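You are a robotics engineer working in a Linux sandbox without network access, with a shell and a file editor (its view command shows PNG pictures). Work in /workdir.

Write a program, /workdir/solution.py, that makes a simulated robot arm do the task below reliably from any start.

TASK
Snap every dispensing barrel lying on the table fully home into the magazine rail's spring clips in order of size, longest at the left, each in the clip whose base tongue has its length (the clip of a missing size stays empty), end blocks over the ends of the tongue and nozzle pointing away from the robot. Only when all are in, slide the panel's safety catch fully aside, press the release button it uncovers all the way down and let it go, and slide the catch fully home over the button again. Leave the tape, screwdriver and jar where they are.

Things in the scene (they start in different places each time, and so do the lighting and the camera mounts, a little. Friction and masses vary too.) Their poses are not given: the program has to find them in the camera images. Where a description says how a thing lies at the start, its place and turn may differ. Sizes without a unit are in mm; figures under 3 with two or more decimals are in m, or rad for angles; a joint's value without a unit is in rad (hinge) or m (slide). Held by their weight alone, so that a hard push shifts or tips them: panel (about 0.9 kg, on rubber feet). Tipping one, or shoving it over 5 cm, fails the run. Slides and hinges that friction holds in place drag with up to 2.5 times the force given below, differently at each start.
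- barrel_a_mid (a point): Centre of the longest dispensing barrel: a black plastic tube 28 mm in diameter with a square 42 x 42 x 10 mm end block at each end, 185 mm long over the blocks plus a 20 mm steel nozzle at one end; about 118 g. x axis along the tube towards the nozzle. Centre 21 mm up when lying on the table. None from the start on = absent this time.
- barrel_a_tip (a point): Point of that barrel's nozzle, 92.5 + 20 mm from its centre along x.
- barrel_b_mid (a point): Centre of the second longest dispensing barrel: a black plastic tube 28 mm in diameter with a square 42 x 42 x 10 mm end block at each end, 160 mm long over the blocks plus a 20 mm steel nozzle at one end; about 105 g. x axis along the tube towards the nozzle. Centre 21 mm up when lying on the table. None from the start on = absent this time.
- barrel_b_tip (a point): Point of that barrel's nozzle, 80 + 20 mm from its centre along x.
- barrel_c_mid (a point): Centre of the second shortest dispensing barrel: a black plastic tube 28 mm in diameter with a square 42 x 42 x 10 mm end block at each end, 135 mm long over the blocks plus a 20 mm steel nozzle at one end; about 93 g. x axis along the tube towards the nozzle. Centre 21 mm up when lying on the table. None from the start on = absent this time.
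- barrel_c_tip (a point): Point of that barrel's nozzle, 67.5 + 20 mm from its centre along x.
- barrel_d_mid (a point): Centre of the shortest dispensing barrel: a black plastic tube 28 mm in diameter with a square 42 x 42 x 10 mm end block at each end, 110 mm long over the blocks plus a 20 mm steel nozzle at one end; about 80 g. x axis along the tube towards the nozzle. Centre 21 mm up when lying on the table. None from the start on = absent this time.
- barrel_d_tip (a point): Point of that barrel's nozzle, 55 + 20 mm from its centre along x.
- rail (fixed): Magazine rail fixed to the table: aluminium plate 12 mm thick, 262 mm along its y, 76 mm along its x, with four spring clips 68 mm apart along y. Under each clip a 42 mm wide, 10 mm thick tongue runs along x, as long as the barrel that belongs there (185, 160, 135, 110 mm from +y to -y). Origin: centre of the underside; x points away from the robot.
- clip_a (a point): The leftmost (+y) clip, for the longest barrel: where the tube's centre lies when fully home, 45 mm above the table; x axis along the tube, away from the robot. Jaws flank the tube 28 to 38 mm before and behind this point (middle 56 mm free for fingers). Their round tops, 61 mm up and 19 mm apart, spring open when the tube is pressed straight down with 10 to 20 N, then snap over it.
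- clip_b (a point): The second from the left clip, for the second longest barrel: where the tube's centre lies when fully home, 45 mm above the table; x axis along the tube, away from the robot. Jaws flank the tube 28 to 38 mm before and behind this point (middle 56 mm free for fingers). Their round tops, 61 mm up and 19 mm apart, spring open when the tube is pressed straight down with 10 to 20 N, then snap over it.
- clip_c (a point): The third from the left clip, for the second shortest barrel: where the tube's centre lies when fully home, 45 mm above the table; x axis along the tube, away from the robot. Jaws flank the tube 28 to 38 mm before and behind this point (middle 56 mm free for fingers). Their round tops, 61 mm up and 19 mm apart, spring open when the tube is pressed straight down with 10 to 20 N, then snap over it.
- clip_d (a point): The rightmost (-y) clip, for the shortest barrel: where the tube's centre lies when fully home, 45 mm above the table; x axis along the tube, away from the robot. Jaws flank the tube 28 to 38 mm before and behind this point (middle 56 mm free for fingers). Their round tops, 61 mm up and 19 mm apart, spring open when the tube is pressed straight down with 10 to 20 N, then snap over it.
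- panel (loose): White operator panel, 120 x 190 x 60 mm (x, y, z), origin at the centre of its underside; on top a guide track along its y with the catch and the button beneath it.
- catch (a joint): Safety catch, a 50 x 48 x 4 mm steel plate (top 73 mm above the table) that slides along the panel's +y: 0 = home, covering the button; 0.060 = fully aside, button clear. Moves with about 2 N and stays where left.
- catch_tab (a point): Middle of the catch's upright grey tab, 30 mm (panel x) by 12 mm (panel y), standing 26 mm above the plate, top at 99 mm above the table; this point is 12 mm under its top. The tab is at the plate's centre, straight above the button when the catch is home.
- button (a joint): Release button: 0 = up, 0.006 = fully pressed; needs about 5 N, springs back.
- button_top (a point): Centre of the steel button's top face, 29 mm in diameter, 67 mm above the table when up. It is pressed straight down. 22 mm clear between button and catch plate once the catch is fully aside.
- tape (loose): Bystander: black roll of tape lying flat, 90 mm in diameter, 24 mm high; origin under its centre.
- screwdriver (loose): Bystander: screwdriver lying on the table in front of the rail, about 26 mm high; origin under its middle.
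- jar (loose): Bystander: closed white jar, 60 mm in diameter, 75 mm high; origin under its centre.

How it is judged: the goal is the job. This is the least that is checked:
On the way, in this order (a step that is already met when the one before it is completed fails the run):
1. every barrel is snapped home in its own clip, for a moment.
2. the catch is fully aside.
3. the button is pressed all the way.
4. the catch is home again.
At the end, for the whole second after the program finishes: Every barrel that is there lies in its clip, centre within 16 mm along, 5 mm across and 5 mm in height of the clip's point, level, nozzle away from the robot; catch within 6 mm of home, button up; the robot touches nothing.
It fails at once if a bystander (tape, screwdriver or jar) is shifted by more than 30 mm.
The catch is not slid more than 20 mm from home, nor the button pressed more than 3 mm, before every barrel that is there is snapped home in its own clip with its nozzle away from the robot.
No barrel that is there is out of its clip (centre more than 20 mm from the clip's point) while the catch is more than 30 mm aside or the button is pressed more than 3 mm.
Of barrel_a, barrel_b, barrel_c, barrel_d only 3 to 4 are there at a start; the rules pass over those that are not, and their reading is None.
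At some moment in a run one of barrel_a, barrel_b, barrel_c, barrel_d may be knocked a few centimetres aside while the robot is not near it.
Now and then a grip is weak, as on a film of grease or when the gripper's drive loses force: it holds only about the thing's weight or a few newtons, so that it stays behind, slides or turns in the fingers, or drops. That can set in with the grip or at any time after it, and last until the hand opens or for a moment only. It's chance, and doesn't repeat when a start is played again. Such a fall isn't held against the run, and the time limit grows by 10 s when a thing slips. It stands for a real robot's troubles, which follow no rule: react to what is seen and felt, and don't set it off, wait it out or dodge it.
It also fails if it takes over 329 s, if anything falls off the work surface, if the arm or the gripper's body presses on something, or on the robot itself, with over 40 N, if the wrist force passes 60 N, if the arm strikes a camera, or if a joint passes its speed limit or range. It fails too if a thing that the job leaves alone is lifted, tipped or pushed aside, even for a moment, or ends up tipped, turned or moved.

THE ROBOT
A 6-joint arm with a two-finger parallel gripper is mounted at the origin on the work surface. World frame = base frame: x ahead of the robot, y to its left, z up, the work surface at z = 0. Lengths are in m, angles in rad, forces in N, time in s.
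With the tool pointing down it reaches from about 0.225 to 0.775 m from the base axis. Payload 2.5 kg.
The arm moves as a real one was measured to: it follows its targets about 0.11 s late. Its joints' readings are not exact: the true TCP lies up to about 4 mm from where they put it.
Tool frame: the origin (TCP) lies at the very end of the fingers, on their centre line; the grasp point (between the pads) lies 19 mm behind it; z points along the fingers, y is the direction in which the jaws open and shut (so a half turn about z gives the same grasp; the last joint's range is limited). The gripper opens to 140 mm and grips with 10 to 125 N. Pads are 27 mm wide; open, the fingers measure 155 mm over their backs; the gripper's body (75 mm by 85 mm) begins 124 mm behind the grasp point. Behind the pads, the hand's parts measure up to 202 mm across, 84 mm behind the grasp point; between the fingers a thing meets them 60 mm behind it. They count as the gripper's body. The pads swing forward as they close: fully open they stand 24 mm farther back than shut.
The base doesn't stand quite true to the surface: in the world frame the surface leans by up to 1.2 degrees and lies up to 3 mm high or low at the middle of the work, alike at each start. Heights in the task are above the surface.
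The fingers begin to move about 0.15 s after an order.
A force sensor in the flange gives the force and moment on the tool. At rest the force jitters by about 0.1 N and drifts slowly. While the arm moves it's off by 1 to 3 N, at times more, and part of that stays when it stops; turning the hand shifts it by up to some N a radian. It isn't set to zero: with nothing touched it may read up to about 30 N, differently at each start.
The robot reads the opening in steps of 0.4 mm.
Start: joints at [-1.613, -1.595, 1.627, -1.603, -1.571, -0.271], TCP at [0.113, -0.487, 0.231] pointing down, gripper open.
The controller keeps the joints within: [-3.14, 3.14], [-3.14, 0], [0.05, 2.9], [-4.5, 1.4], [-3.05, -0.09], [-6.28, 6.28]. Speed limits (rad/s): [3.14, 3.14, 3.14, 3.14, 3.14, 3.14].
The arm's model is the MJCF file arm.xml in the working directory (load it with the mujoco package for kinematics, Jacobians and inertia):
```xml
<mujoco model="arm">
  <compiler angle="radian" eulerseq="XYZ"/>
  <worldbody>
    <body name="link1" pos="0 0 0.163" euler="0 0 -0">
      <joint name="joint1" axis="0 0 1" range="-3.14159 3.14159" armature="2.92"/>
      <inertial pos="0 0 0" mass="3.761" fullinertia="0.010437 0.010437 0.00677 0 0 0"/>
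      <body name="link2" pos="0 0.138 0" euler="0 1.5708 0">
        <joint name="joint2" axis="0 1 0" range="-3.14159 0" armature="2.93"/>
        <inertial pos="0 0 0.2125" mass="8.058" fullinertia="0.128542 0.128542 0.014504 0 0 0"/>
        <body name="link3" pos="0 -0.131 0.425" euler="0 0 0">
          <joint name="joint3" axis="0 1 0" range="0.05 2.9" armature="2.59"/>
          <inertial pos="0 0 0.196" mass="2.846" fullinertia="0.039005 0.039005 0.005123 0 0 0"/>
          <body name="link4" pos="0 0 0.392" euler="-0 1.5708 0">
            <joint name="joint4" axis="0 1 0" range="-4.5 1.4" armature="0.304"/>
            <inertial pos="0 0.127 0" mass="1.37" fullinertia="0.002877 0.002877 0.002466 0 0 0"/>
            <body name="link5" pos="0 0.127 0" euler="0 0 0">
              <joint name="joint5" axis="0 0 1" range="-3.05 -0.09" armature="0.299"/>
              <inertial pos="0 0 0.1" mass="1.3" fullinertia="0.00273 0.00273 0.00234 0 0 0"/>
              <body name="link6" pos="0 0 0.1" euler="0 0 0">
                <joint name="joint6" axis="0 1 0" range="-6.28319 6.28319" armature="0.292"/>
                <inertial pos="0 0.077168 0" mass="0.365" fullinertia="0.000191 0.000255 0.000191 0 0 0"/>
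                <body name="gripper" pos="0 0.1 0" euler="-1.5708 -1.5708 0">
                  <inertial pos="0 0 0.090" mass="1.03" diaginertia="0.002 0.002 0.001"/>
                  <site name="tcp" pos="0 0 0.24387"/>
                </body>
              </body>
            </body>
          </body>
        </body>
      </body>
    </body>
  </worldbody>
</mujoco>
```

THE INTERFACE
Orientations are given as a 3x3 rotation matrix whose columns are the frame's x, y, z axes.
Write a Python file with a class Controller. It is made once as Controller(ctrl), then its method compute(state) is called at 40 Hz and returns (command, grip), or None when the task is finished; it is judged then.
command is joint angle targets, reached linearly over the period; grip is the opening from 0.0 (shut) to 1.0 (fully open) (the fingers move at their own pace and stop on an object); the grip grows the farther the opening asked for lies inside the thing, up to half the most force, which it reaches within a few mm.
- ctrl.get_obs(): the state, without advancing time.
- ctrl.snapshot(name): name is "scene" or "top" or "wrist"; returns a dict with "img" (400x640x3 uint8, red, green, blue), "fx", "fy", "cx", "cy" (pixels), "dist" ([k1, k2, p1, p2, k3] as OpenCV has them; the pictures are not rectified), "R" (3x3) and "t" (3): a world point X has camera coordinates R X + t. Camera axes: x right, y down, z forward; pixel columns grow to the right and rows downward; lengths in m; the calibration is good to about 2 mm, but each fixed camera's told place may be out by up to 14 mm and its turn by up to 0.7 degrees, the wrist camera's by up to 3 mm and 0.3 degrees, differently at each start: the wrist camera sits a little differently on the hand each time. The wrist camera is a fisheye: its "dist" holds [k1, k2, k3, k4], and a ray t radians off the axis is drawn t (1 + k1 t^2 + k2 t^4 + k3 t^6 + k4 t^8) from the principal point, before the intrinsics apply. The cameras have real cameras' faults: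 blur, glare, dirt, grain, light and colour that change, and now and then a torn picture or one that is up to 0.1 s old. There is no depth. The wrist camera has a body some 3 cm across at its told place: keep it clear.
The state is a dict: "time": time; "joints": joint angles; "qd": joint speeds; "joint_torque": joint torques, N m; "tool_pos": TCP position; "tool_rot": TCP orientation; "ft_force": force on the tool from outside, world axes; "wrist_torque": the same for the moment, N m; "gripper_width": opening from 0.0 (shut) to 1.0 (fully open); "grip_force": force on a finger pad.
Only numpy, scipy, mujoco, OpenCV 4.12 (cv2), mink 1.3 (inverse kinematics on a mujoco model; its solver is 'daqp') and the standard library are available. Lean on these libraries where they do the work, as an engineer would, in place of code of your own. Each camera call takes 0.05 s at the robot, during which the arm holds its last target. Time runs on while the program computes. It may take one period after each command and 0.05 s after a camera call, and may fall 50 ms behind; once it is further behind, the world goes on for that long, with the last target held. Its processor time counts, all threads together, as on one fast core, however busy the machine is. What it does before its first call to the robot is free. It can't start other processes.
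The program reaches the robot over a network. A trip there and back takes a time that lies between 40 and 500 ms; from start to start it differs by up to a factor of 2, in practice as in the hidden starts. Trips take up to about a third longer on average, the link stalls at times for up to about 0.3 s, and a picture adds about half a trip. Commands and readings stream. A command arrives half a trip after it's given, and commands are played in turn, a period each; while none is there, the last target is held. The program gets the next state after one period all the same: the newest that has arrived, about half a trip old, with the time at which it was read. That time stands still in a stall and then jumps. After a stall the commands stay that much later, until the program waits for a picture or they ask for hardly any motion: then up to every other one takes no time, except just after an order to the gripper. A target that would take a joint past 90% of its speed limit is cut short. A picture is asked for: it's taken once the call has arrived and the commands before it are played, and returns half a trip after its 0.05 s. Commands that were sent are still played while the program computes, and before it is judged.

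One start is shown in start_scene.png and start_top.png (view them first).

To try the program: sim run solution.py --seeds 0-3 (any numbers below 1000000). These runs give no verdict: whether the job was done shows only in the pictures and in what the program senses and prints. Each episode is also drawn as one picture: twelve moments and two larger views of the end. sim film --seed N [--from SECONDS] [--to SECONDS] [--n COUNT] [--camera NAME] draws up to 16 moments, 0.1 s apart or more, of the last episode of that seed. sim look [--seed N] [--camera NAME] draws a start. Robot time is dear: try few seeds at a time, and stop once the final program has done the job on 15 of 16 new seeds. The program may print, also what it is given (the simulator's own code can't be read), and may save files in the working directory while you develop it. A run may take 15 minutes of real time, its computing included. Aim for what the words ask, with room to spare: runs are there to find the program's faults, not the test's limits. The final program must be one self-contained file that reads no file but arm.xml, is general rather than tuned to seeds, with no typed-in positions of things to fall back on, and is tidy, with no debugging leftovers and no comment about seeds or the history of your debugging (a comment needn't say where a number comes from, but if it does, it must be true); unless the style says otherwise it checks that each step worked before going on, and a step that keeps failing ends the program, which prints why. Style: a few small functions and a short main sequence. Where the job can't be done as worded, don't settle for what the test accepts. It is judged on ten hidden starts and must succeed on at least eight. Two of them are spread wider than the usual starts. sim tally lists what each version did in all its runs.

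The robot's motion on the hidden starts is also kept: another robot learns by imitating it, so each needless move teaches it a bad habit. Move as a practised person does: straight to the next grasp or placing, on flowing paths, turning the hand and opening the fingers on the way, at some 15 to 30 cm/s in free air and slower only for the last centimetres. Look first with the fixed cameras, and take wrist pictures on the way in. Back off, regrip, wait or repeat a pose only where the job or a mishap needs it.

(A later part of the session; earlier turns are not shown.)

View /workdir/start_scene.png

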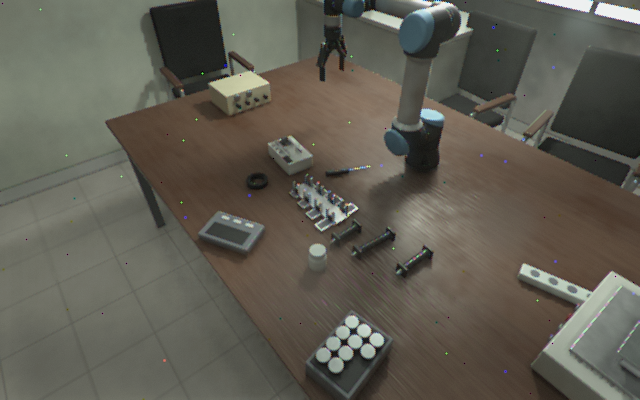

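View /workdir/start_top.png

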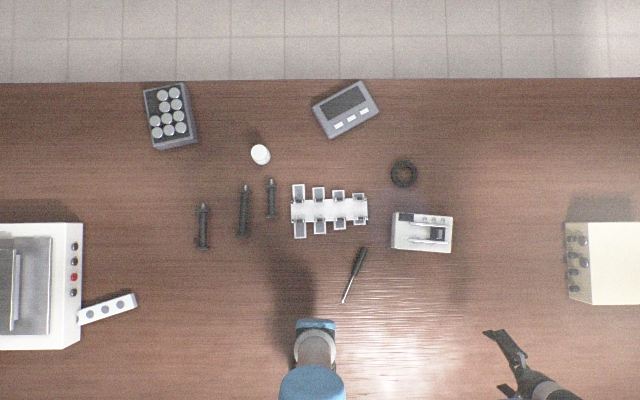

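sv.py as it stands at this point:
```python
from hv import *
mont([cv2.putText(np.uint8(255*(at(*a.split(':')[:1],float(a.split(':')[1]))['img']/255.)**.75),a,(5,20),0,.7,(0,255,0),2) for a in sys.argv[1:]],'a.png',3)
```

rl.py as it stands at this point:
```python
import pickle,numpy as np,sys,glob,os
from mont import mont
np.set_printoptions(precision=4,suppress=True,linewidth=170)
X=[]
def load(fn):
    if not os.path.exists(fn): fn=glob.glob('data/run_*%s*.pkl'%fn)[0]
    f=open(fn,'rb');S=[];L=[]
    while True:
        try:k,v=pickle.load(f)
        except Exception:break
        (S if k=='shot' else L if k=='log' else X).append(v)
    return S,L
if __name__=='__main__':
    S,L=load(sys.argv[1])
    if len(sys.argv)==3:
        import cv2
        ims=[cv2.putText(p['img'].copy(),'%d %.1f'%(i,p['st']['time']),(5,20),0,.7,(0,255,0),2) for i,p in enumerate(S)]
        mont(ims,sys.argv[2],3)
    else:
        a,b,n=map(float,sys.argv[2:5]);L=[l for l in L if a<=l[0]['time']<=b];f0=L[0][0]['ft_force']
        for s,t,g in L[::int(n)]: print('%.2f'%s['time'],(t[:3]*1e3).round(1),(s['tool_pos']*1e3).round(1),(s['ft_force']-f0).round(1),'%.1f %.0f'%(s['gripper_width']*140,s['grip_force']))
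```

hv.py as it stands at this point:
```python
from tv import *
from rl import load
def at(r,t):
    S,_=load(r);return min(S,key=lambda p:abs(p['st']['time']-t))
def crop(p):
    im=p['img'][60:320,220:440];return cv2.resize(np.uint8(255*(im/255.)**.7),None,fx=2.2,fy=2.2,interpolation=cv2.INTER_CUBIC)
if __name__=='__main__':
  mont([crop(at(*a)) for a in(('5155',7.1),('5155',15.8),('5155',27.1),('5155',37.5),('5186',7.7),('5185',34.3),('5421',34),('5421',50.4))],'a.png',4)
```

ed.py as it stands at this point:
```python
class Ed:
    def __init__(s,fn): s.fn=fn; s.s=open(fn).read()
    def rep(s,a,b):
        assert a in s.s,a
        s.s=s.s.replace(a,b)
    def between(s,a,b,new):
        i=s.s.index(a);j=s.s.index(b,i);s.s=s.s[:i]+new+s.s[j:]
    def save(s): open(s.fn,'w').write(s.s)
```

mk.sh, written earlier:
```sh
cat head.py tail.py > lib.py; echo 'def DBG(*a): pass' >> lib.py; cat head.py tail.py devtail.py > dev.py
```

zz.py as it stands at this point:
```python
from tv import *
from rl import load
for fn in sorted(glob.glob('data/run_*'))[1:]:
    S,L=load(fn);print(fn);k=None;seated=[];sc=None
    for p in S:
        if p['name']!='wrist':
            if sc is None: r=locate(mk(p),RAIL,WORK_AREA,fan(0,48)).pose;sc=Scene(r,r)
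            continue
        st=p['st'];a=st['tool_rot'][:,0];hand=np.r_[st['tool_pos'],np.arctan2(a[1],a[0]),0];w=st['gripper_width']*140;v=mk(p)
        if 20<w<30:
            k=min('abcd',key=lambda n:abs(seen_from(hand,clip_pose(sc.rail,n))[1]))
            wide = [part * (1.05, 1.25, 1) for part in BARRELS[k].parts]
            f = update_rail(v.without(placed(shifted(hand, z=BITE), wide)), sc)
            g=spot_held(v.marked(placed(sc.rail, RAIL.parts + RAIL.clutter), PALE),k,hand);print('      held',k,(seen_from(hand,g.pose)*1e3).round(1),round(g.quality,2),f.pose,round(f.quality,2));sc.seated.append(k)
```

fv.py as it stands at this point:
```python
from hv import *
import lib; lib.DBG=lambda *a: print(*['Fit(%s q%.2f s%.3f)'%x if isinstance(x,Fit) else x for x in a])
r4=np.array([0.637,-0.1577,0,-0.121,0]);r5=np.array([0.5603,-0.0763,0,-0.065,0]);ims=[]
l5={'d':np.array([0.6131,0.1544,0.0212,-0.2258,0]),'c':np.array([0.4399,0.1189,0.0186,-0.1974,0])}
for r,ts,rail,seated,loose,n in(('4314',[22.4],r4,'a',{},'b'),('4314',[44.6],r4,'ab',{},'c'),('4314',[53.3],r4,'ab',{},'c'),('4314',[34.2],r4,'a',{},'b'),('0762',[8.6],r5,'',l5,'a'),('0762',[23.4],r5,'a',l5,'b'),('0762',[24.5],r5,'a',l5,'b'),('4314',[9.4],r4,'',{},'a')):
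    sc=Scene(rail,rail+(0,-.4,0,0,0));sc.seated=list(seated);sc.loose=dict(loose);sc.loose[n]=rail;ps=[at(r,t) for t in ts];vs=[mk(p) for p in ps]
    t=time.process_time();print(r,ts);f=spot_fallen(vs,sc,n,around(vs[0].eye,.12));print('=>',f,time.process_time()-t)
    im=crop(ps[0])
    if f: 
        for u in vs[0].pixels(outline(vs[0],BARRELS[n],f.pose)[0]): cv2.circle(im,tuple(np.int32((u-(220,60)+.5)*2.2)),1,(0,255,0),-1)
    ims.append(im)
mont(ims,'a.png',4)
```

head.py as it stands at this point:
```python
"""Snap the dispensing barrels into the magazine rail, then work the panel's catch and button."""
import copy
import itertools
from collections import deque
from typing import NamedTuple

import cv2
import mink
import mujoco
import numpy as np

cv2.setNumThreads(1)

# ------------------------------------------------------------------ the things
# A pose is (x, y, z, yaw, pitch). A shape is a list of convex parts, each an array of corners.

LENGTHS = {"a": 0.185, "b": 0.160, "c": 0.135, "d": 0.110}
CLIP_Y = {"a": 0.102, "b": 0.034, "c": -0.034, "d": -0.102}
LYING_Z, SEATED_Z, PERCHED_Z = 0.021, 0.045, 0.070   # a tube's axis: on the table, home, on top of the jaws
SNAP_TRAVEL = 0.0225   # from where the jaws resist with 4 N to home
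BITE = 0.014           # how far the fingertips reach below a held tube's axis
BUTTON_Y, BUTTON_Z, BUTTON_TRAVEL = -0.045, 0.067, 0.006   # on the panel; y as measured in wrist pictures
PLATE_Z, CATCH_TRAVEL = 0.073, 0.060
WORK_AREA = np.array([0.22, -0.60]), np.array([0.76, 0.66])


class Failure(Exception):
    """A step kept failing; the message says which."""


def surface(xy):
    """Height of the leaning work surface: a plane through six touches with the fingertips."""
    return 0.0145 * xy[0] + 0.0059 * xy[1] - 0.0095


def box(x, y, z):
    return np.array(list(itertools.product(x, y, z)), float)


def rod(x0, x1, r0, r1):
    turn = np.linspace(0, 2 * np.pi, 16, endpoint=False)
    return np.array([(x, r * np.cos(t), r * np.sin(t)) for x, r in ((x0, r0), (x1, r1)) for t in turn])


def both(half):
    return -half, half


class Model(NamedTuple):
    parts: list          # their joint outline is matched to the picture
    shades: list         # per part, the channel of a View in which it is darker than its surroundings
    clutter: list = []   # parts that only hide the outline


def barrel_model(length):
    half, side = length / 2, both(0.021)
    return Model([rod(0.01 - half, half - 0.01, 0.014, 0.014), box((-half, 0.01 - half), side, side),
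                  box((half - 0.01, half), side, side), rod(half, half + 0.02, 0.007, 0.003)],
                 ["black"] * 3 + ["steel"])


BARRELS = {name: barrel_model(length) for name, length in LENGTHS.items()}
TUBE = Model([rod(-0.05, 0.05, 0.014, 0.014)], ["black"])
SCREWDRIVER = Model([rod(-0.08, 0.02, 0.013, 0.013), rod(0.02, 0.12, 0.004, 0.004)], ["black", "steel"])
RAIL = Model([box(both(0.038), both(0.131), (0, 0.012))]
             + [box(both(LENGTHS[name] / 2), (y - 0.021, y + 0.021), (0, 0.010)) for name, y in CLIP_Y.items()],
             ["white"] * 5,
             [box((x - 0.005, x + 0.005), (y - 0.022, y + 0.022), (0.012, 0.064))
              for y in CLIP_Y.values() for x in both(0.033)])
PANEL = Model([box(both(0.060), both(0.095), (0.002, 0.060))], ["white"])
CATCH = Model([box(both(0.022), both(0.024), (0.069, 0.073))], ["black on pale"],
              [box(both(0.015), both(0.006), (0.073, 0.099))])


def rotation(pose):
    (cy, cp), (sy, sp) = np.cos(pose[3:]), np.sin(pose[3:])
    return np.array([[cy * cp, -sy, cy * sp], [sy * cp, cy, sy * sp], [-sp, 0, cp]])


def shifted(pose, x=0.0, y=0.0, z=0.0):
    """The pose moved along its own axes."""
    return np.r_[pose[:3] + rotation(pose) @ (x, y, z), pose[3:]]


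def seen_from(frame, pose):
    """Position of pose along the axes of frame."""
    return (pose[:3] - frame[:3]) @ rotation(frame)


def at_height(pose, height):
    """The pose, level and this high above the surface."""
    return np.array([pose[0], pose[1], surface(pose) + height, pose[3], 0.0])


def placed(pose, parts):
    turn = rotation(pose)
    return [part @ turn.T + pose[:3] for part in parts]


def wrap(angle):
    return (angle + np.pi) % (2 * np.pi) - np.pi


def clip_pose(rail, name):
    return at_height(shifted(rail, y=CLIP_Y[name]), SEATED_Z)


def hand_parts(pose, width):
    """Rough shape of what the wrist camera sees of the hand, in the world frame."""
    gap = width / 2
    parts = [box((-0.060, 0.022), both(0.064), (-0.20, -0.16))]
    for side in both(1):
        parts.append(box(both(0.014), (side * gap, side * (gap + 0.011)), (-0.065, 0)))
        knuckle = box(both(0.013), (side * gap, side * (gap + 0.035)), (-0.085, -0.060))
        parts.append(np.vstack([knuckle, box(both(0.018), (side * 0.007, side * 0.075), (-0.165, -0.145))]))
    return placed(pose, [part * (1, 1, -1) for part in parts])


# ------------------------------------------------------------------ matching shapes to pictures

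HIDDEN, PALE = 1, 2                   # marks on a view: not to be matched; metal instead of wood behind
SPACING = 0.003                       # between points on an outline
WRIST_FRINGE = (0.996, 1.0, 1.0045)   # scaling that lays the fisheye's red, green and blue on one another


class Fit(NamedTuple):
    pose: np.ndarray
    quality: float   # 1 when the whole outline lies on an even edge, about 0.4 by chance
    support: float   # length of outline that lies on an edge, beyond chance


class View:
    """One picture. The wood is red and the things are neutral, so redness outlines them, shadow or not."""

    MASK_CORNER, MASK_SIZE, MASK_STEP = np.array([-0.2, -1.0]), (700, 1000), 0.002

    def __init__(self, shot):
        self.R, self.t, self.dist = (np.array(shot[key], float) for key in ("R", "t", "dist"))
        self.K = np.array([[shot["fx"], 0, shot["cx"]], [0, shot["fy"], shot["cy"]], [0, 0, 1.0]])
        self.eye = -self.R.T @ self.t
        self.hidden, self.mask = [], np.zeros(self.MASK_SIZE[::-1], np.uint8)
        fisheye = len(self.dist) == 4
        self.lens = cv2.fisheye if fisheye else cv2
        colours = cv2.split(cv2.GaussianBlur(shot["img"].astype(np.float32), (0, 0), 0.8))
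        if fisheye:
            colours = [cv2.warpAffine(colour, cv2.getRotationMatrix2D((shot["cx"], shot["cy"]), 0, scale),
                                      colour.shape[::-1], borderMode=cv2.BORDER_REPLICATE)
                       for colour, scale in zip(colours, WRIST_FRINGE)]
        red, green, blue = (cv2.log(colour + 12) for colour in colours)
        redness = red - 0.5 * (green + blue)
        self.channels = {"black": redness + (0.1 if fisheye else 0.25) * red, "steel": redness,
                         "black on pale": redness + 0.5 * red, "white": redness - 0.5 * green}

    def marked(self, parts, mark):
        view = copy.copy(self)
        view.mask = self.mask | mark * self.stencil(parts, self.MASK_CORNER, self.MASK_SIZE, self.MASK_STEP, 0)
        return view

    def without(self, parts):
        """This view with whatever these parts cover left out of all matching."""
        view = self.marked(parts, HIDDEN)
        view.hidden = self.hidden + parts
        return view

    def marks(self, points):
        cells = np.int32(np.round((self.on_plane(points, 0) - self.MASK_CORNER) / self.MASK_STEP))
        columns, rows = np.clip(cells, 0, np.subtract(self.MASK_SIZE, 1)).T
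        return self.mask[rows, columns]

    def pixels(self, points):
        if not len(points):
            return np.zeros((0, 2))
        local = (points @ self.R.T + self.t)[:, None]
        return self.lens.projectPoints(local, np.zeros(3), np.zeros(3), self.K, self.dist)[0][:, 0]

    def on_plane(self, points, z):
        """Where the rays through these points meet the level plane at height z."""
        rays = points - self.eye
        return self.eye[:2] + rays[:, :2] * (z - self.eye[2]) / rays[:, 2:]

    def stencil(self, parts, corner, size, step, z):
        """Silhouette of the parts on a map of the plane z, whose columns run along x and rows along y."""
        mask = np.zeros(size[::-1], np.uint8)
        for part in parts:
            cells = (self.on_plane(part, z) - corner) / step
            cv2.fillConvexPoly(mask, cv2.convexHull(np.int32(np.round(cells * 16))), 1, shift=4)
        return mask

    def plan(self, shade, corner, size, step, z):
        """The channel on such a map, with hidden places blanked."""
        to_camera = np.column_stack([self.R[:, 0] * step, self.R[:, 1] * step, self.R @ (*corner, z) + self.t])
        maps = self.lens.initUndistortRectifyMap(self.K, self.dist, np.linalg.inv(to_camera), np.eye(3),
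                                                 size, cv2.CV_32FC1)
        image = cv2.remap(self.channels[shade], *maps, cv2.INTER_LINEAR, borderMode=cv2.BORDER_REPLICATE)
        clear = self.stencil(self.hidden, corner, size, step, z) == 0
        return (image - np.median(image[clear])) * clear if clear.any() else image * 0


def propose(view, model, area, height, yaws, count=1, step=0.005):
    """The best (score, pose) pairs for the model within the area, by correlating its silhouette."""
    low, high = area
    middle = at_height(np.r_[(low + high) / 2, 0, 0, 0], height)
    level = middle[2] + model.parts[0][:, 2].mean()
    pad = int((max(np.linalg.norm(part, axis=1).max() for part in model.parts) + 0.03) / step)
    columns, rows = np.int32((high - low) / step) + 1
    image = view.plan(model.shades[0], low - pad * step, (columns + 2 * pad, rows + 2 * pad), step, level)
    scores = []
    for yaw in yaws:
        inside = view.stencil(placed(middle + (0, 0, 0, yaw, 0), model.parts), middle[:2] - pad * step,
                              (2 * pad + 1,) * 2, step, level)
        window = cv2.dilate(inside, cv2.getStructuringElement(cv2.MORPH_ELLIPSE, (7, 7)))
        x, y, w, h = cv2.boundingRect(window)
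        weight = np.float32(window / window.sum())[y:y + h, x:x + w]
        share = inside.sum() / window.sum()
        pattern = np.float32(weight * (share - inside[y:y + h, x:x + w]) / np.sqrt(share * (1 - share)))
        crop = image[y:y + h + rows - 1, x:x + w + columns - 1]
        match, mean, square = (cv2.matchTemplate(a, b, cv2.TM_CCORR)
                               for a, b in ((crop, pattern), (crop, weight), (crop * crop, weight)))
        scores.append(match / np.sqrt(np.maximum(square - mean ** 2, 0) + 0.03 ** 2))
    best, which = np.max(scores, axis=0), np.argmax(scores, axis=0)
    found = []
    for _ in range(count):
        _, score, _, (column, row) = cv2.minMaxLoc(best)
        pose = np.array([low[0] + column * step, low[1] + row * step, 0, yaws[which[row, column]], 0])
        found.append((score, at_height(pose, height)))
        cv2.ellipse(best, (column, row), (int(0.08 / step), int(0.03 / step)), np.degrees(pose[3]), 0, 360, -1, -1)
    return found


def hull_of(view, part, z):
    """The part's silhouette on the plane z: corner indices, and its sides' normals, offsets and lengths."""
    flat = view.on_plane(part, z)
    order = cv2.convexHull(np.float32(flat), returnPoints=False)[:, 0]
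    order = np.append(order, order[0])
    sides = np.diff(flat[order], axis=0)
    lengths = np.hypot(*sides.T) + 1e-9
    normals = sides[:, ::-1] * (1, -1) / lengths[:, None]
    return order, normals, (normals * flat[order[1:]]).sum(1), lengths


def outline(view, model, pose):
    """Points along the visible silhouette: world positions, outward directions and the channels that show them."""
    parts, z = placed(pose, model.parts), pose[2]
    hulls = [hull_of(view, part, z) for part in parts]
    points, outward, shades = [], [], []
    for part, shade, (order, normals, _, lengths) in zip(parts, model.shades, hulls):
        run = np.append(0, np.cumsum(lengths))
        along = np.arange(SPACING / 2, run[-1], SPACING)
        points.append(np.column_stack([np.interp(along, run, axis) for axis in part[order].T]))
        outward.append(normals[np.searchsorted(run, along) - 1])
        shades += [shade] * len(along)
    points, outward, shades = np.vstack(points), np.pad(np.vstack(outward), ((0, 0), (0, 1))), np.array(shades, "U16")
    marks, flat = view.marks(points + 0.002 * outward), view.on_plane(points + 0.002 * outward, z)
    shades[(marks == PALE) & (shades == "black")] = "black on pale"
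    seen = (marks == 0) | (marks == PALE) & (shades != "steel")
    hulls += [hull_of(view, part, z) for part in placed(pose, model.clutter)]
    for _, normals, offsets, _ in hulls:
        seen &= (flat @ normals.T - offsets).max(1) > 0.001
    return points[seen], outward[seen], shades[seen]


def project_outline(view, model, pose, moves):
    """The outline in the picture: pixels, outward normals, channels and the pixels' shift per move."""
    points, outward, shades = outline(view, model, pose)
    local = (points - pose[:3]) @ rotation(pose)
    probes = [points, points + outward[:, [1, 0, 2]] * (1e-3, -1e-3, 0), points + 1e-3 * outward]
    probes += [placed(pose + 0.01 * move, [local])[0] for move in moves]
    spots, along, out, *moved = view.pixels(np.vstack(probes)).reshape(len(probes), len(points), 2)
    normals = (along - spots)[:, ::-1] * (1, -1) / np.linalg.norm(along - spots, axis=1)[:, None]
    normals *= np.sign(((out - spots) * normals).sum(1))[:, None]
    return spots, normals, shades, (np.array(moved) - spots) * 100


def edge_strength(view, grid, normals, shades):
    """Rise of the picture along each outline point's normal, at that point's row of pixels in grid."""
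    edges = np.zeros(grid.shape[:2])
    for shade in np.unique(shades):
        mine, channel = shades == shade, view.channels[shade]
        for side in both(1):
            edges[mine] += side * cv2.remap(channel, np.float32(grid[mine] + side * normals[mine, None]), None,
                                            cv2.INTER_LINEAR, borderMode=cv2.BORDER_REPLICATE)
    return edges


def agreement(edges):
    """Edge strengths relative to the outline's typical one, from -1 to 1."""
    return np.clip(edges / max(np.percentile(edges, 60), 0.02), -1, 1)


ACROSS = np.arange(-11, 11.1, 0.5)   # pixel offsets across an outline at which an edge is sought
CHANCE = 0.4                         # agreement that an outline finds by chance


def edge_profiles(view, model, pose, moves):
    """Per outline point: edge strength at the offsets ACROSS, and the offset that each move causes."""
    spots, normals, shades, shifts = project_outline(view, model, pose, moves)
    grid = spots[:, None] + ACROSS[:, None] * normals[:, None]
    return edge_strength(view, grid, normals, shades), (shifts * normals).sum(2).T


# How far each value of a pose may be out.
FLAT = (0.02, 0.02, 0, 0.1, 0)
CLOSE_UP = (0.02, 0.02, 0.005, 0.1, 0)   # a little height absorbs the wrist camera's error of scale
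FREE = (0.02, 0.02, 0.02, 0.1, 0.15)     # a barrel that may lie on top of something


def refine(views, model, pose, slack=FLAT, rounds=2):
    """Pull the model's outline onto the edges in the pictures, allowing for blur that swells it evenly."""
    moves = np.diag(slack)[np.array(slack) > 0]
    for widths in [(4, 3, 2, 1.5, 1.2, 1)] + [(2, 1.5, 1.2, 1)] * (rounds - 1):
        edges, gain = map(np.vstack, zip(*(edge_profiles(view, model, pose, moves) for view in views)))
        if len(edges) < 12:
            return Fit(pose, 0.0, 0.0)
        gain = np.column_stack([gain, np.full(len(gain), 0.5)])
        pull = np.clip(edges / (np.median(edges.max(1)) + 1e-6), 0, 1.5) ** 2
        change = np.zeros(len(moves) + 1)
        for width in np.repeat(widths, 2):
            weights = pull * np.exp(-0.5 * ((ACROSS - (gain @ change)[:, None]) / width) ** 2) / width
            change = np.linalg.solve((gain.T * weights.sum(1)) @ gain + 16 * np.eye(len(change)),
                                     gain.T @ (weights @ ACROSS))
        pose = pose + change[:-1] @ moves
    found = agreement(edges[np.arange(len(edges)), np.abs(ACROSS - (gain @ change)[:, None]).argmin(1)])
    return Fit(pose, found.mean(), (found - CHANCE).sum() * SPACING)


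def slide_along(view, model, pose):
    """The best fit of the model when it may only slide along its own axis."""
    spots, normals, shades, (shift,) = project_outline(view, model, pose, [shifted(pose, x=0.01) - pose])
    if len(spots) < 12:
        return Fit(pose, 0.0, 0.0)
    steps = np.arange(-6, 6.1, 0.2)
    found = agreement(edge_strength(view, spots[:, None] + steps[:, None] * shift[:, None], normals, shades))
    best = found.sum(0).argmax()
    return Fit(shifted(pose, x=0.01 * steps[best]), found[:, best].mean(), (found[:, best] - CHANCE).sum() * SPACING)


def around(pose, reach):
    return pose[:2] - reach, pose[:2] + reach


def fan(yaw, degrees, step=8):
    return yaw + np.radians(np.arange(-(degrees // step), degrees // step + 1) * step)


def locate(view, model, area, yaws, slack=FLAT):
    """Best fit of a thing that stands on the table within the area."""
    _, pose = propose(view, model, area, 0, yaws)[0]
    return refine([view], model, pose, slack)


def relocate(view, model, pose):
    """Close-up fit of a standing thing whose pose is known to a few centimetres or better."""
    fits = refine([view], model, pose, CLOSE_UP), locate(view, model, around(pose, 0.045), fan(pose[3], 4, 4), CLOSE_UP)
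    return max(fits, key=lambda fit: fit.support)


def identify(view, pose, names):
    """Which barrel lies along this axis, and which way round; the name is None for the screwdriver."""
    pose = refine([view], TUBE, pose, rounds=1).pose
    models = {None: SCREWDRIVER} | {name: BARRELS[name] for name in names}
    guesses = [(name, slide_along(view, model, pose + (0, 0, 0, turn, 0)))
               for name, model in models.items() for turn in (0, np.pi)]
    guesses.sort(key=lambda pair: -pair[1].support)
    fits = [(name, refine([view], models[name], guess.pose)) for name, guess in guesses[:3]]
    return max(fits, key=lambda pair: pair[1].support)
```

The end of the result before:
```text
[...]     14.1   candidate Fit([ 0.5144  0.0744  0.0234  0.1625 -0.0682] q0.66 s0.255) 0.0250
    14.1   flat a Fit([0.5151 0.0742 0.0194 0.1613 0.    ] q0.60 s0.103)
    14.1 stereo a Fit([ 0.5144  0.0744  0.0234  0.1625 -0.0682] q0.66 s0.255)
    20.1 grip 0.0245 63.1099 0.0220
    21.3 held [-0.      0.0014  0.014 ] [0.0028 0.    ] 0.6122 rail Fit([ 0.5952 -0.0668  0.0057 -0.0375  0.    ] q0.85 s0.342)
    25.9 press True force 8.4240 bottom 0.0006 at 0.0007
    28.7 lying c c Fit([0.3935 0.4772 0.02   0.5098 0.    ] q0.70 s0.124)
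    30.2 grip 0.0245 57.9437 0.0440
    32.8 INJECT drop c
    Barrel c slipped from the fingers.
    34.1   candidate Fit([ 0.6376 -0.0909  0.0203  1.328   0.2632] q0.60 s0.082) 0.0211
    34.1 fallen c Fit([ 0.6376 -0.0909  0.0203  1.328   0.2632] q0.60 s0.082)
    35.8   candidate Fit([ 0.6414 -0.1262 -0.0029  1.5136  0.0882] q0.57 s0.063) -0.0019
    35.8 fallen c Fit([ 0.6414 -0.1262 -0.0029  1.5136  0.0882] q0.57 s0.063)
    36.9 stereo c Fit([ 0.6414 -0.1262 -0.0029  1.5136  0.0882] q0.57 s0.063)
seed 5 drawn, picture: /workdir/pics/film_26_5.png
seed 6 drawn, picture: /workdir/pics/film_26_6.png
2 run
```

```bash
cd /workdir; python sv.py 8386:4.6 8386:12 8386:21.3 8386:28.7 8386:34.1 8386:35.8 8386:36.9 2487:64.9 2487:27.3; python rl.py 2487 64.3 65.6 3
```

View /workdir/a.png

```text
64.32 [ 516.4 -121.1  103.7] [531.3 -77.1 102.8] [0. 0. 0.] 24.5 62
64.39 [ 509.7 -140.9  104.1] [524.7 -96.9 103.2] [ 0.6  0.6 -0.8] 24.5 62
64.47 [ 503.8 -158.7  104.4] [ 518.1 -116.7  103.6] [ 0.7 -0.1  0.3] 24.5 62
64.54 [ 500.  -170.   104.6] [ 511.5 -136.3  104. ] [-0.6 -1.   1. ] 24.5 62
64.62 [ 498.7 -173.7  104.7] [ 505.5 -154.   104.3] [-0.7 -2.7  1.5] 24.5 62
64.69 [ 498.7 -173.9  104.7] [ 501.3 -166.3  104.5] [-0.5 -3.4  0.7] 25.6 45
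64.77 [ 498.7 -173.9  104.7] [ 499.4 -172.   104.6] [-0.7 -1.8  1.2] 31.8 0
65.01 [ 498.8 -173.9  104.7] [ 498.7 -173.9  104.7] [ 0.  -0.9  1.1] 27.8 0
65.08 [ 501.4 -174.1  104.4] [ 498.7 -173.9  104.7] [-0.1 -1.   1.5] 18.0 0
65.16 [ 509.2 -174.6  103.5] [ 499.  -173.9  104.7] [-0.3 -0.8  1.5] 18.0 0
65.23 [ 521.5 -175.4  102.1] [ 501.5 -174.1  104.4] [-1.3 -1.1  1.2] 18.0 0
65.31 [ 535.  -176.3  100.5] [ 508.4 -174.6  103.8] [-2.2 -2.1  0.6] 18.0 0
65.38 [ 546.2 -177.    98. ] [ 519.3 -175.4  102.6] [-0.4 -0.7  0.6] 18.0 0
65.46 [ 552.1 -177.4   93.6] [ 532.  -176.2  101. ] [ 0.3 -2.   2.8] 18.0 0
65.53 [ 553.5 -177.5   87.9] [ 543.1 -177.    98.5] [ 0.6 -1.6  2.6] 18.0 0
```

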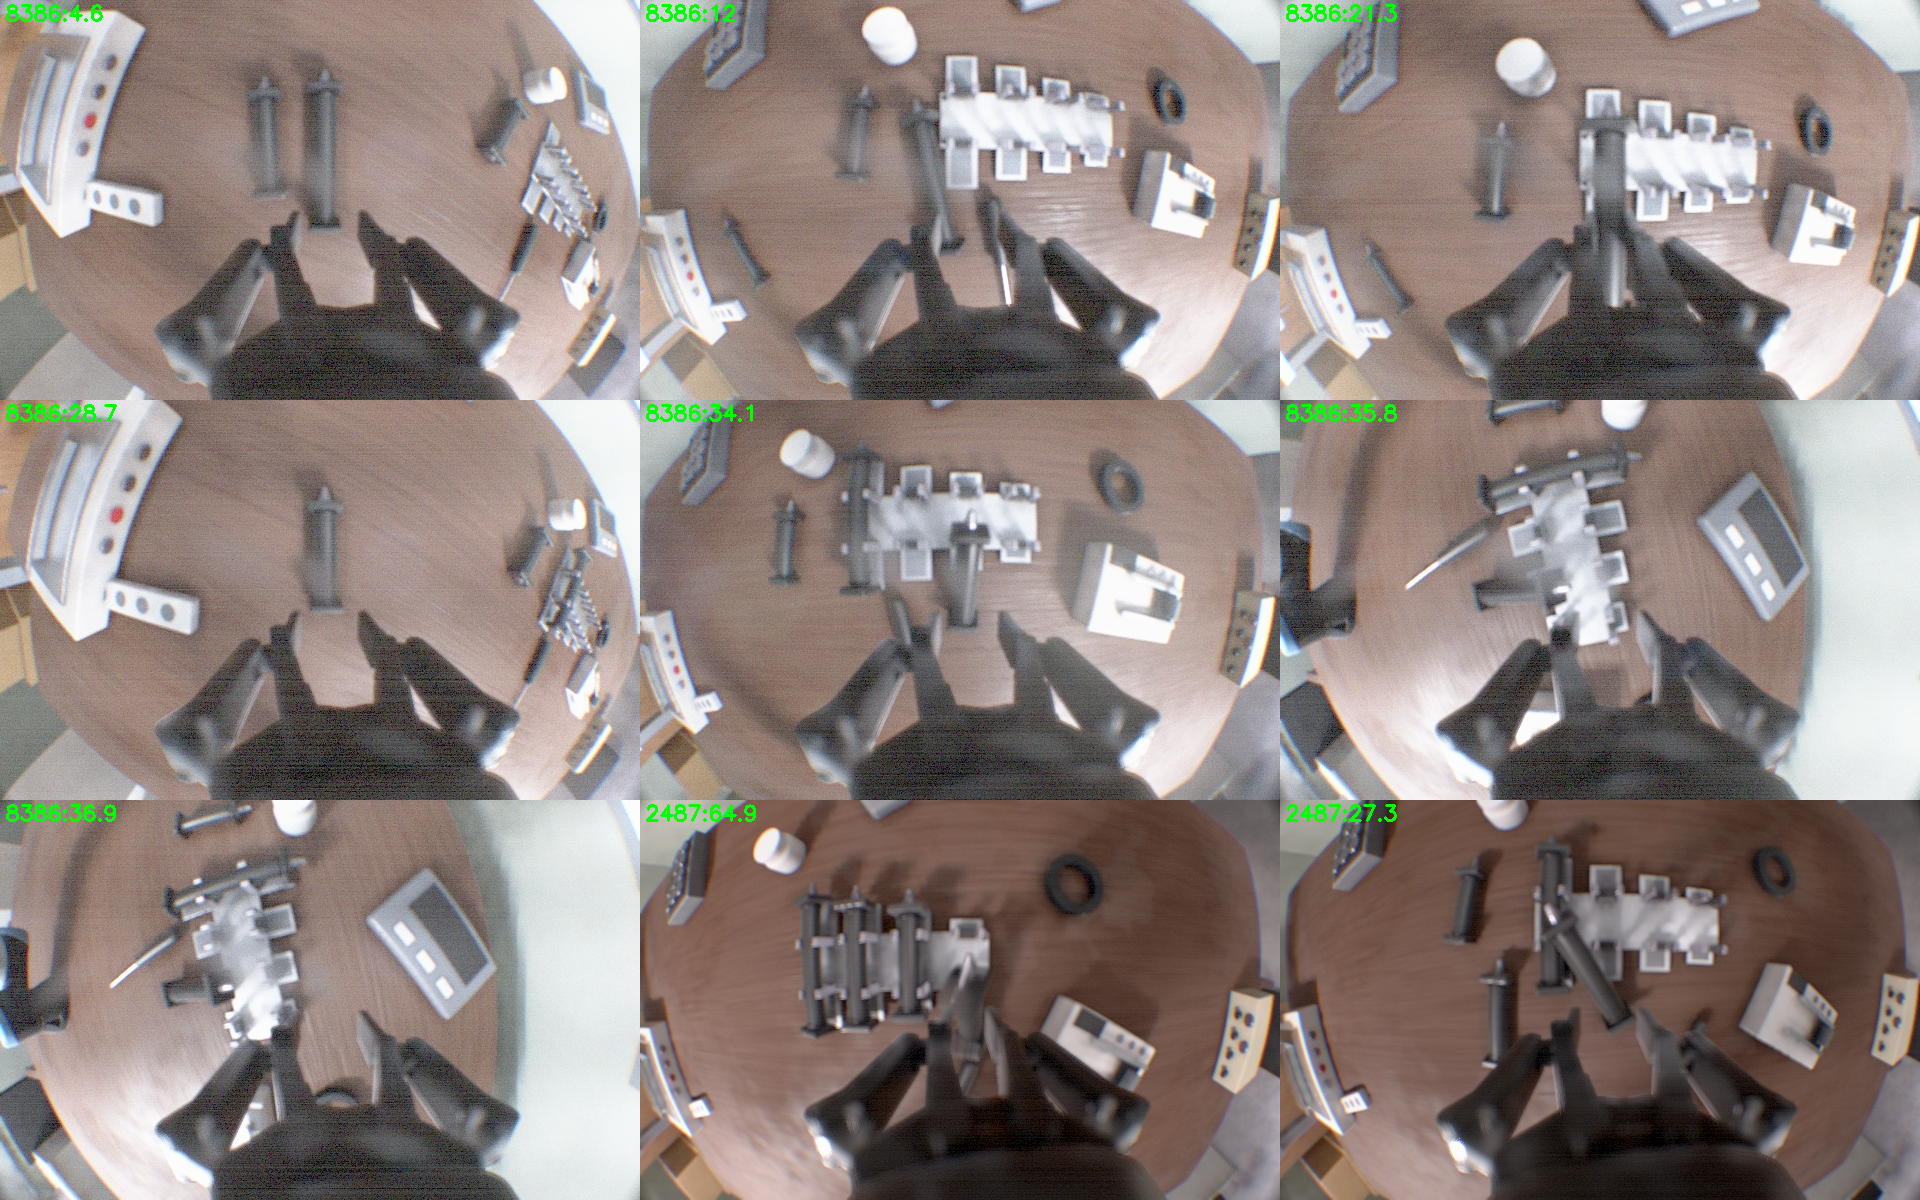

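```bash
cd /workdir; cat > fv2.py <<'E'
from hv import *
import rl,lib
def cases():
    for fn in sorted(glob.glob('data/run_*')):
        rl.X.clear();S,L=load(fn)
        for x in list(rl.X):
            i=max(k for k,p in enumerate(S) if p['st']['time']<=x['t']+1e-6)
            sc=Scene(x['scene']['rail'],x['scene']['panel']);sc.__dict__.update(x['scene'])
            yield fn[-8:-4],x,sc,S[i-x['n']+1:i+1]
if __name__=='__main__':
  ims=[]
  for r,x,sc,ps in cases():
    if len(sys.argv)>1 and r not in sys.argv[1:]: continue
    vs=[mk(p) for p in ps];t=time.process_time();f=spot_fallen(vs,sc,x['name'],x['area'])
    print(r,'%.1f'%x['t'],x['n'],x['name'],f and '%s q%.2f s%.3f'%f,'%.2f'%(time.process_time()-t))
    im=cv2.resize(crop(ps[0]),None,fx=.6,fy=.6,interpolation=cv2.INTER_AREA);cv2.putText(im,'%s %.1f n%d'%(r,x['t'],x['n']),(3,15),0,.5,(255,255,0))
    if f: 
        for u in vs[0].pixels(outline(vs[0],BARRELS[x['name']],f.pose)[0]): cv2.circle(im,tuple(np.int32((u-(220,60)+.5)*1.32)),0,(0,255,0),-1)
    ims.append(im)
  mont(ims,'a.png',6)
E
python - <<'E'
from ed import Ed
e=Ed('head.py')
e.rep('''        colours = cv2.split(cv2.GaussianBlur(shot["img"].astype(np.float32), (0, 0), 0.8))''','''        self.blur = 1.5 if fisheye else 1.0   # half the width of an edge, in pixels
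        colours = cv2.split(cv2.GaussianBlur(shot["img"].astype(np.float32), (0, 0), 0.8 * self.blur))''')
e.rep("grid[mine] + side * normals","grid[mine] + side * view.blur * normals")
e.save()
E
sh mk.sh; cat > dbg.py <<'E'
from fv2 import *
for r,x,sc,ps in cases():
    if r=='8386' and abs(x['t']-34.1)<.2:
        v=mk(ps[0]).without(other_barrels(mk(ps[0]),sc,'c')).marked(placed(sc.rail, RAIL.parts + RAIL.clutter), PALE)
        for sh in("black","black on pale"):
            for s,p in propose(v,TUBE._replace(shades=[sh]),x['area'],SEATED_Z,fan(0,90,10)[1:],5):
                p2=refine([v],TUBE,p,rounds=1).pose;p2=facing_away(p2)
                g=max((slide_along(v,BARRELS['c'],q) for q in resting_poses(v,p2,.135)),key=lambda f:f.support)
                print(sh,round(s,2),p,'%s q%.2f s%.3f'%g,'%s q%.2f s%.3f'%refine([v],BARRELS['c'],g.pose,FREE,rounds=3))
for t in(4.6,28.7):
    p=at('8386',t);v=mk(p);st=p['st'];a=st['tool_rot'][:,0];hand=np.r_[st['tool_pos'],np.arctan2(a[1],a[0]),0]
    n,f=identify(v,at_height(shifted(hand,x=.055),.021),'abcd');sw=np.arange(0,.045,.001)
    spots = v.pixels(placed(f.pose, [box(np.arange(-0.016, 0.017, 0.004), np.r_[sw, -sw], (0.005,))])[0])
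    for ch in('steel','black'):
        r = cv2.remap(v.channels[ch], np.float32(spots.reshape(-1, len(sw), 2)), None, cv2.INTER_LINEAR)
        t,wd=np.median(r[:,:10]),np.percentile(r[:,20:],80);r=np.sort((r-t)/(wd-t),0)[1]
        print('   ',n,'q%.2f contrast %.2f'%(f.quality,wd-t),r[16:44:2].round(1))
E
python dbg.py; python zz.py | awk '{print $1,$2,$3,$4,$5,$6,$7, $NF}' | head -60
```

```text
black 0.56 [ 0.589  -0.1637  0.0431  0.      0.    ] [ 0.6009 -0.1555  0.0535 -0.1757  0.7   ] q0.54 s0.051 [ 0.6019 -0.1677 -0.005  -0.1407  0.5606] q0.62 s0.082
black 0.56 [ 0.504  -0.0937  0.0423  0.      0.    ] [ 0.5186 -0.0879  0.0349  0.0692 -0.2   ] q0.79 s0.144 [ 0.5163 -0.088   0.0222  0.0543 -0.2108] q0.60 s0.074
black 0.53 [ 0.629  -0.1337  0.0438  1.3963  0.    ] [ 0.6379 -0.1434  0.0198  1.3807  0.    ] q0.57 s0.077 [ 0.6366 -0.1463  0.0222  1.3839 -0.0849] q0.49 s0.041
black 0.5 [ 0.619  -0.0187  0.0444 -0.6981  0.    ] [ 0.5943 -0.0145  0.0897 -0.4205  0.7   ] q0.41 s0.004 [ 0.5987 -0.0123  0.0684 -0.4938  0.638 ] q0.36 s-0.014
black 0.43 [ 0.569  -0.0187  0.0436  0.5236  0.    ] [ 0.5827 -0.0257  0.0812  0.1972 -0.7   ] q0.45 s0.015 [ 0.5801 -0.0266  0.0793  0.2061 -0.7431] q0.49 s0.028
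black on pale 0.63 [ 0.509  -0.0037  0.0429  0.1745  0.    ] [ 0.4783 -0.0102  0.0404 -0.0775 -0.7   ] q0.68 s0.064 [ 0.4716 -0.002   0.0098 -0.0344 -0.5859] q0.44 s0.009
black on pale 0.57 [ 0.504  -0.0787  0.0423  0.3491  0.    ] [ 0.4738 -0.0893  0.0386  0.2577 -0.7   ] q0.40 s-0.001 [ 0.4742 -0.0911  0.079   0.1246 -0.6061] q0.33 s-0.022
black on pale 0.53 [ 0.629  -0.1437  0.0438  1.3963  0.    ] [ 0.6382 -0.143   0.0198  1.363   0.    ] q0.56 s0.073 [ 0.6532 -0.1438 -0.0292  1.3903 -0.1345] q0.50 s0.045
black on pale 0.53 [ 0.639  -0.0287  0.0446  1.2217  0.    ] [0.6484 0.0069 0.0268 1.255  0.2   ] q0.59 s0.059 [ 0.657   0.0135 -0.0217  1.3216  0.3439] q0.54 s0.042
black on pale 0.46 [ 0.554  -0.0887  0.043  -0.6981  0.    ] [ 0.5958 -0.1167  0.019  -0.6477  0.    ] q0.51 s0.039 [ 0.5888 -0.1123  0.0375 -0.6283  0.17  ] q0.37 s-0.012
    a q0.74 contrast 0.25 [0.3 0.3 0.3 0.4 0.5 0.6 0.7 0.7 0.8 0.9 0.9 0.9 0.9 0.9]
    a q0.74 contrast 0.28 [0.3 0.3 0.3 0.4 0.4 0.5 0.7 0.7 0.8 0.9 0.9 0.9 0.9 0.9]
    c q0.71 contrast 0.23 [0.3 0.4 0.4 0.4 0.5 0.6 0.6 0.6 0.7 0.8 0.9 0.9 0.9 0.9]
    c q0.71 contrast 0.26 [0.2 0.3 0.4 0.4 0.5 0.5 0.5 0.5 0.6 0.8 0.8 0.8 0.9 0.9]
data/run_216940399973.pkl       data/run_216940399973.pkl
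held a [-1.9 -0.1 14. ] 0.76 0.91
held b [-2.3 -0.1 14. ] 0.7 0.88
held c [-2. 0.4 14. ] 0.78 0.76
held d [-2.8 -0.3 14. ] 0.73 0.84
data/run_217187800997.pkl       data/run_217187800997.pkl
held a [-1.1 2.2 14. ] 0.79 0.87
held b [-1.8 2.2 14. ] 0.83 0.85
held d [-3.1 1.9 14. ] 0.76 0.87
data/run_217187805229.pkl       data/run_217187805229.pkl
held a [-1.1 0.7 14. ] 0.77 0.88
held b [-5.3 0.4 14. ] 0.69 0.89
held c [ 0.8 0.4 14. ] 0.8
held d [-1.3 0.4 14. ] 0.79 0.79
data/run_217576815155.pkl       data/run_217576815155.pkl
held a [-1.3 4.9 14. ] 0.8 0.88
held b [-2. 5.6 14. ] 0.59 0.86
held c [-0.4 5.1 14. ] 0.61 0.84
held d [-0.8 3.9 14. ] 0.66 0.83
data/run_217576815185.pkl       data/run_217576815185.pkl
held a [ 0.2 1.1 14. ] 0.85
held b [-0.8 1.2 14. ] 0.73 0.86
held c [ 0.2 1.3 14. ] 0.81
held d [-2.3 2.1 14. ] 0.64 0.84
data/run_217576815186.pkl       data/run_217576815186.pkl
held a [-0.6 2.4 14. ] 0.79 0.88
held b [-0.5 2. 14. ] 0.72 0.86
held c [ 0.5 2.2 14. ] 0.76
held d [-0.5 1.7 14. ] 0.7 0.81
data/run_217576815421.pkl       data/run_217576815421.pkl
held a [-1.8 1.5 14. ] 0.73 0.89
held b [-1.5 1.4 14. ] 0.79 0.86
held c [-0.5 1. 14. ] 0.74 0.76
held d [-0.2 0.9 14. ] 0.8 0.78
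data/run_217832294314.pkl       data/run_217832294314.pkl
held a [ 0.1 1.9 14. ] 0.87
held b [-5.1 0.6 14. ] 0.67 0.88
held c [ 0.6 0.9 14. ] 0.81
data/run_217832450762.pkl       data/run_217832450762.pkl
held a [ 1.8 0.8 14. ] 0.89
data/run_218183242487.pkl       data/run_218183242487.pkl
held a [ 1.3 1.1 14. ] 0.9
held b [ 4. 0.8 14. ] 0.89
held c [ 1.3 0.6 14. ] 0.82
held d [ 1.5 0.5 14. ] 0.84
data/run_218183628386.pkl       data/run_218183628386.pkl
held a [ 0.4 1.3 14. ] 0.86
```

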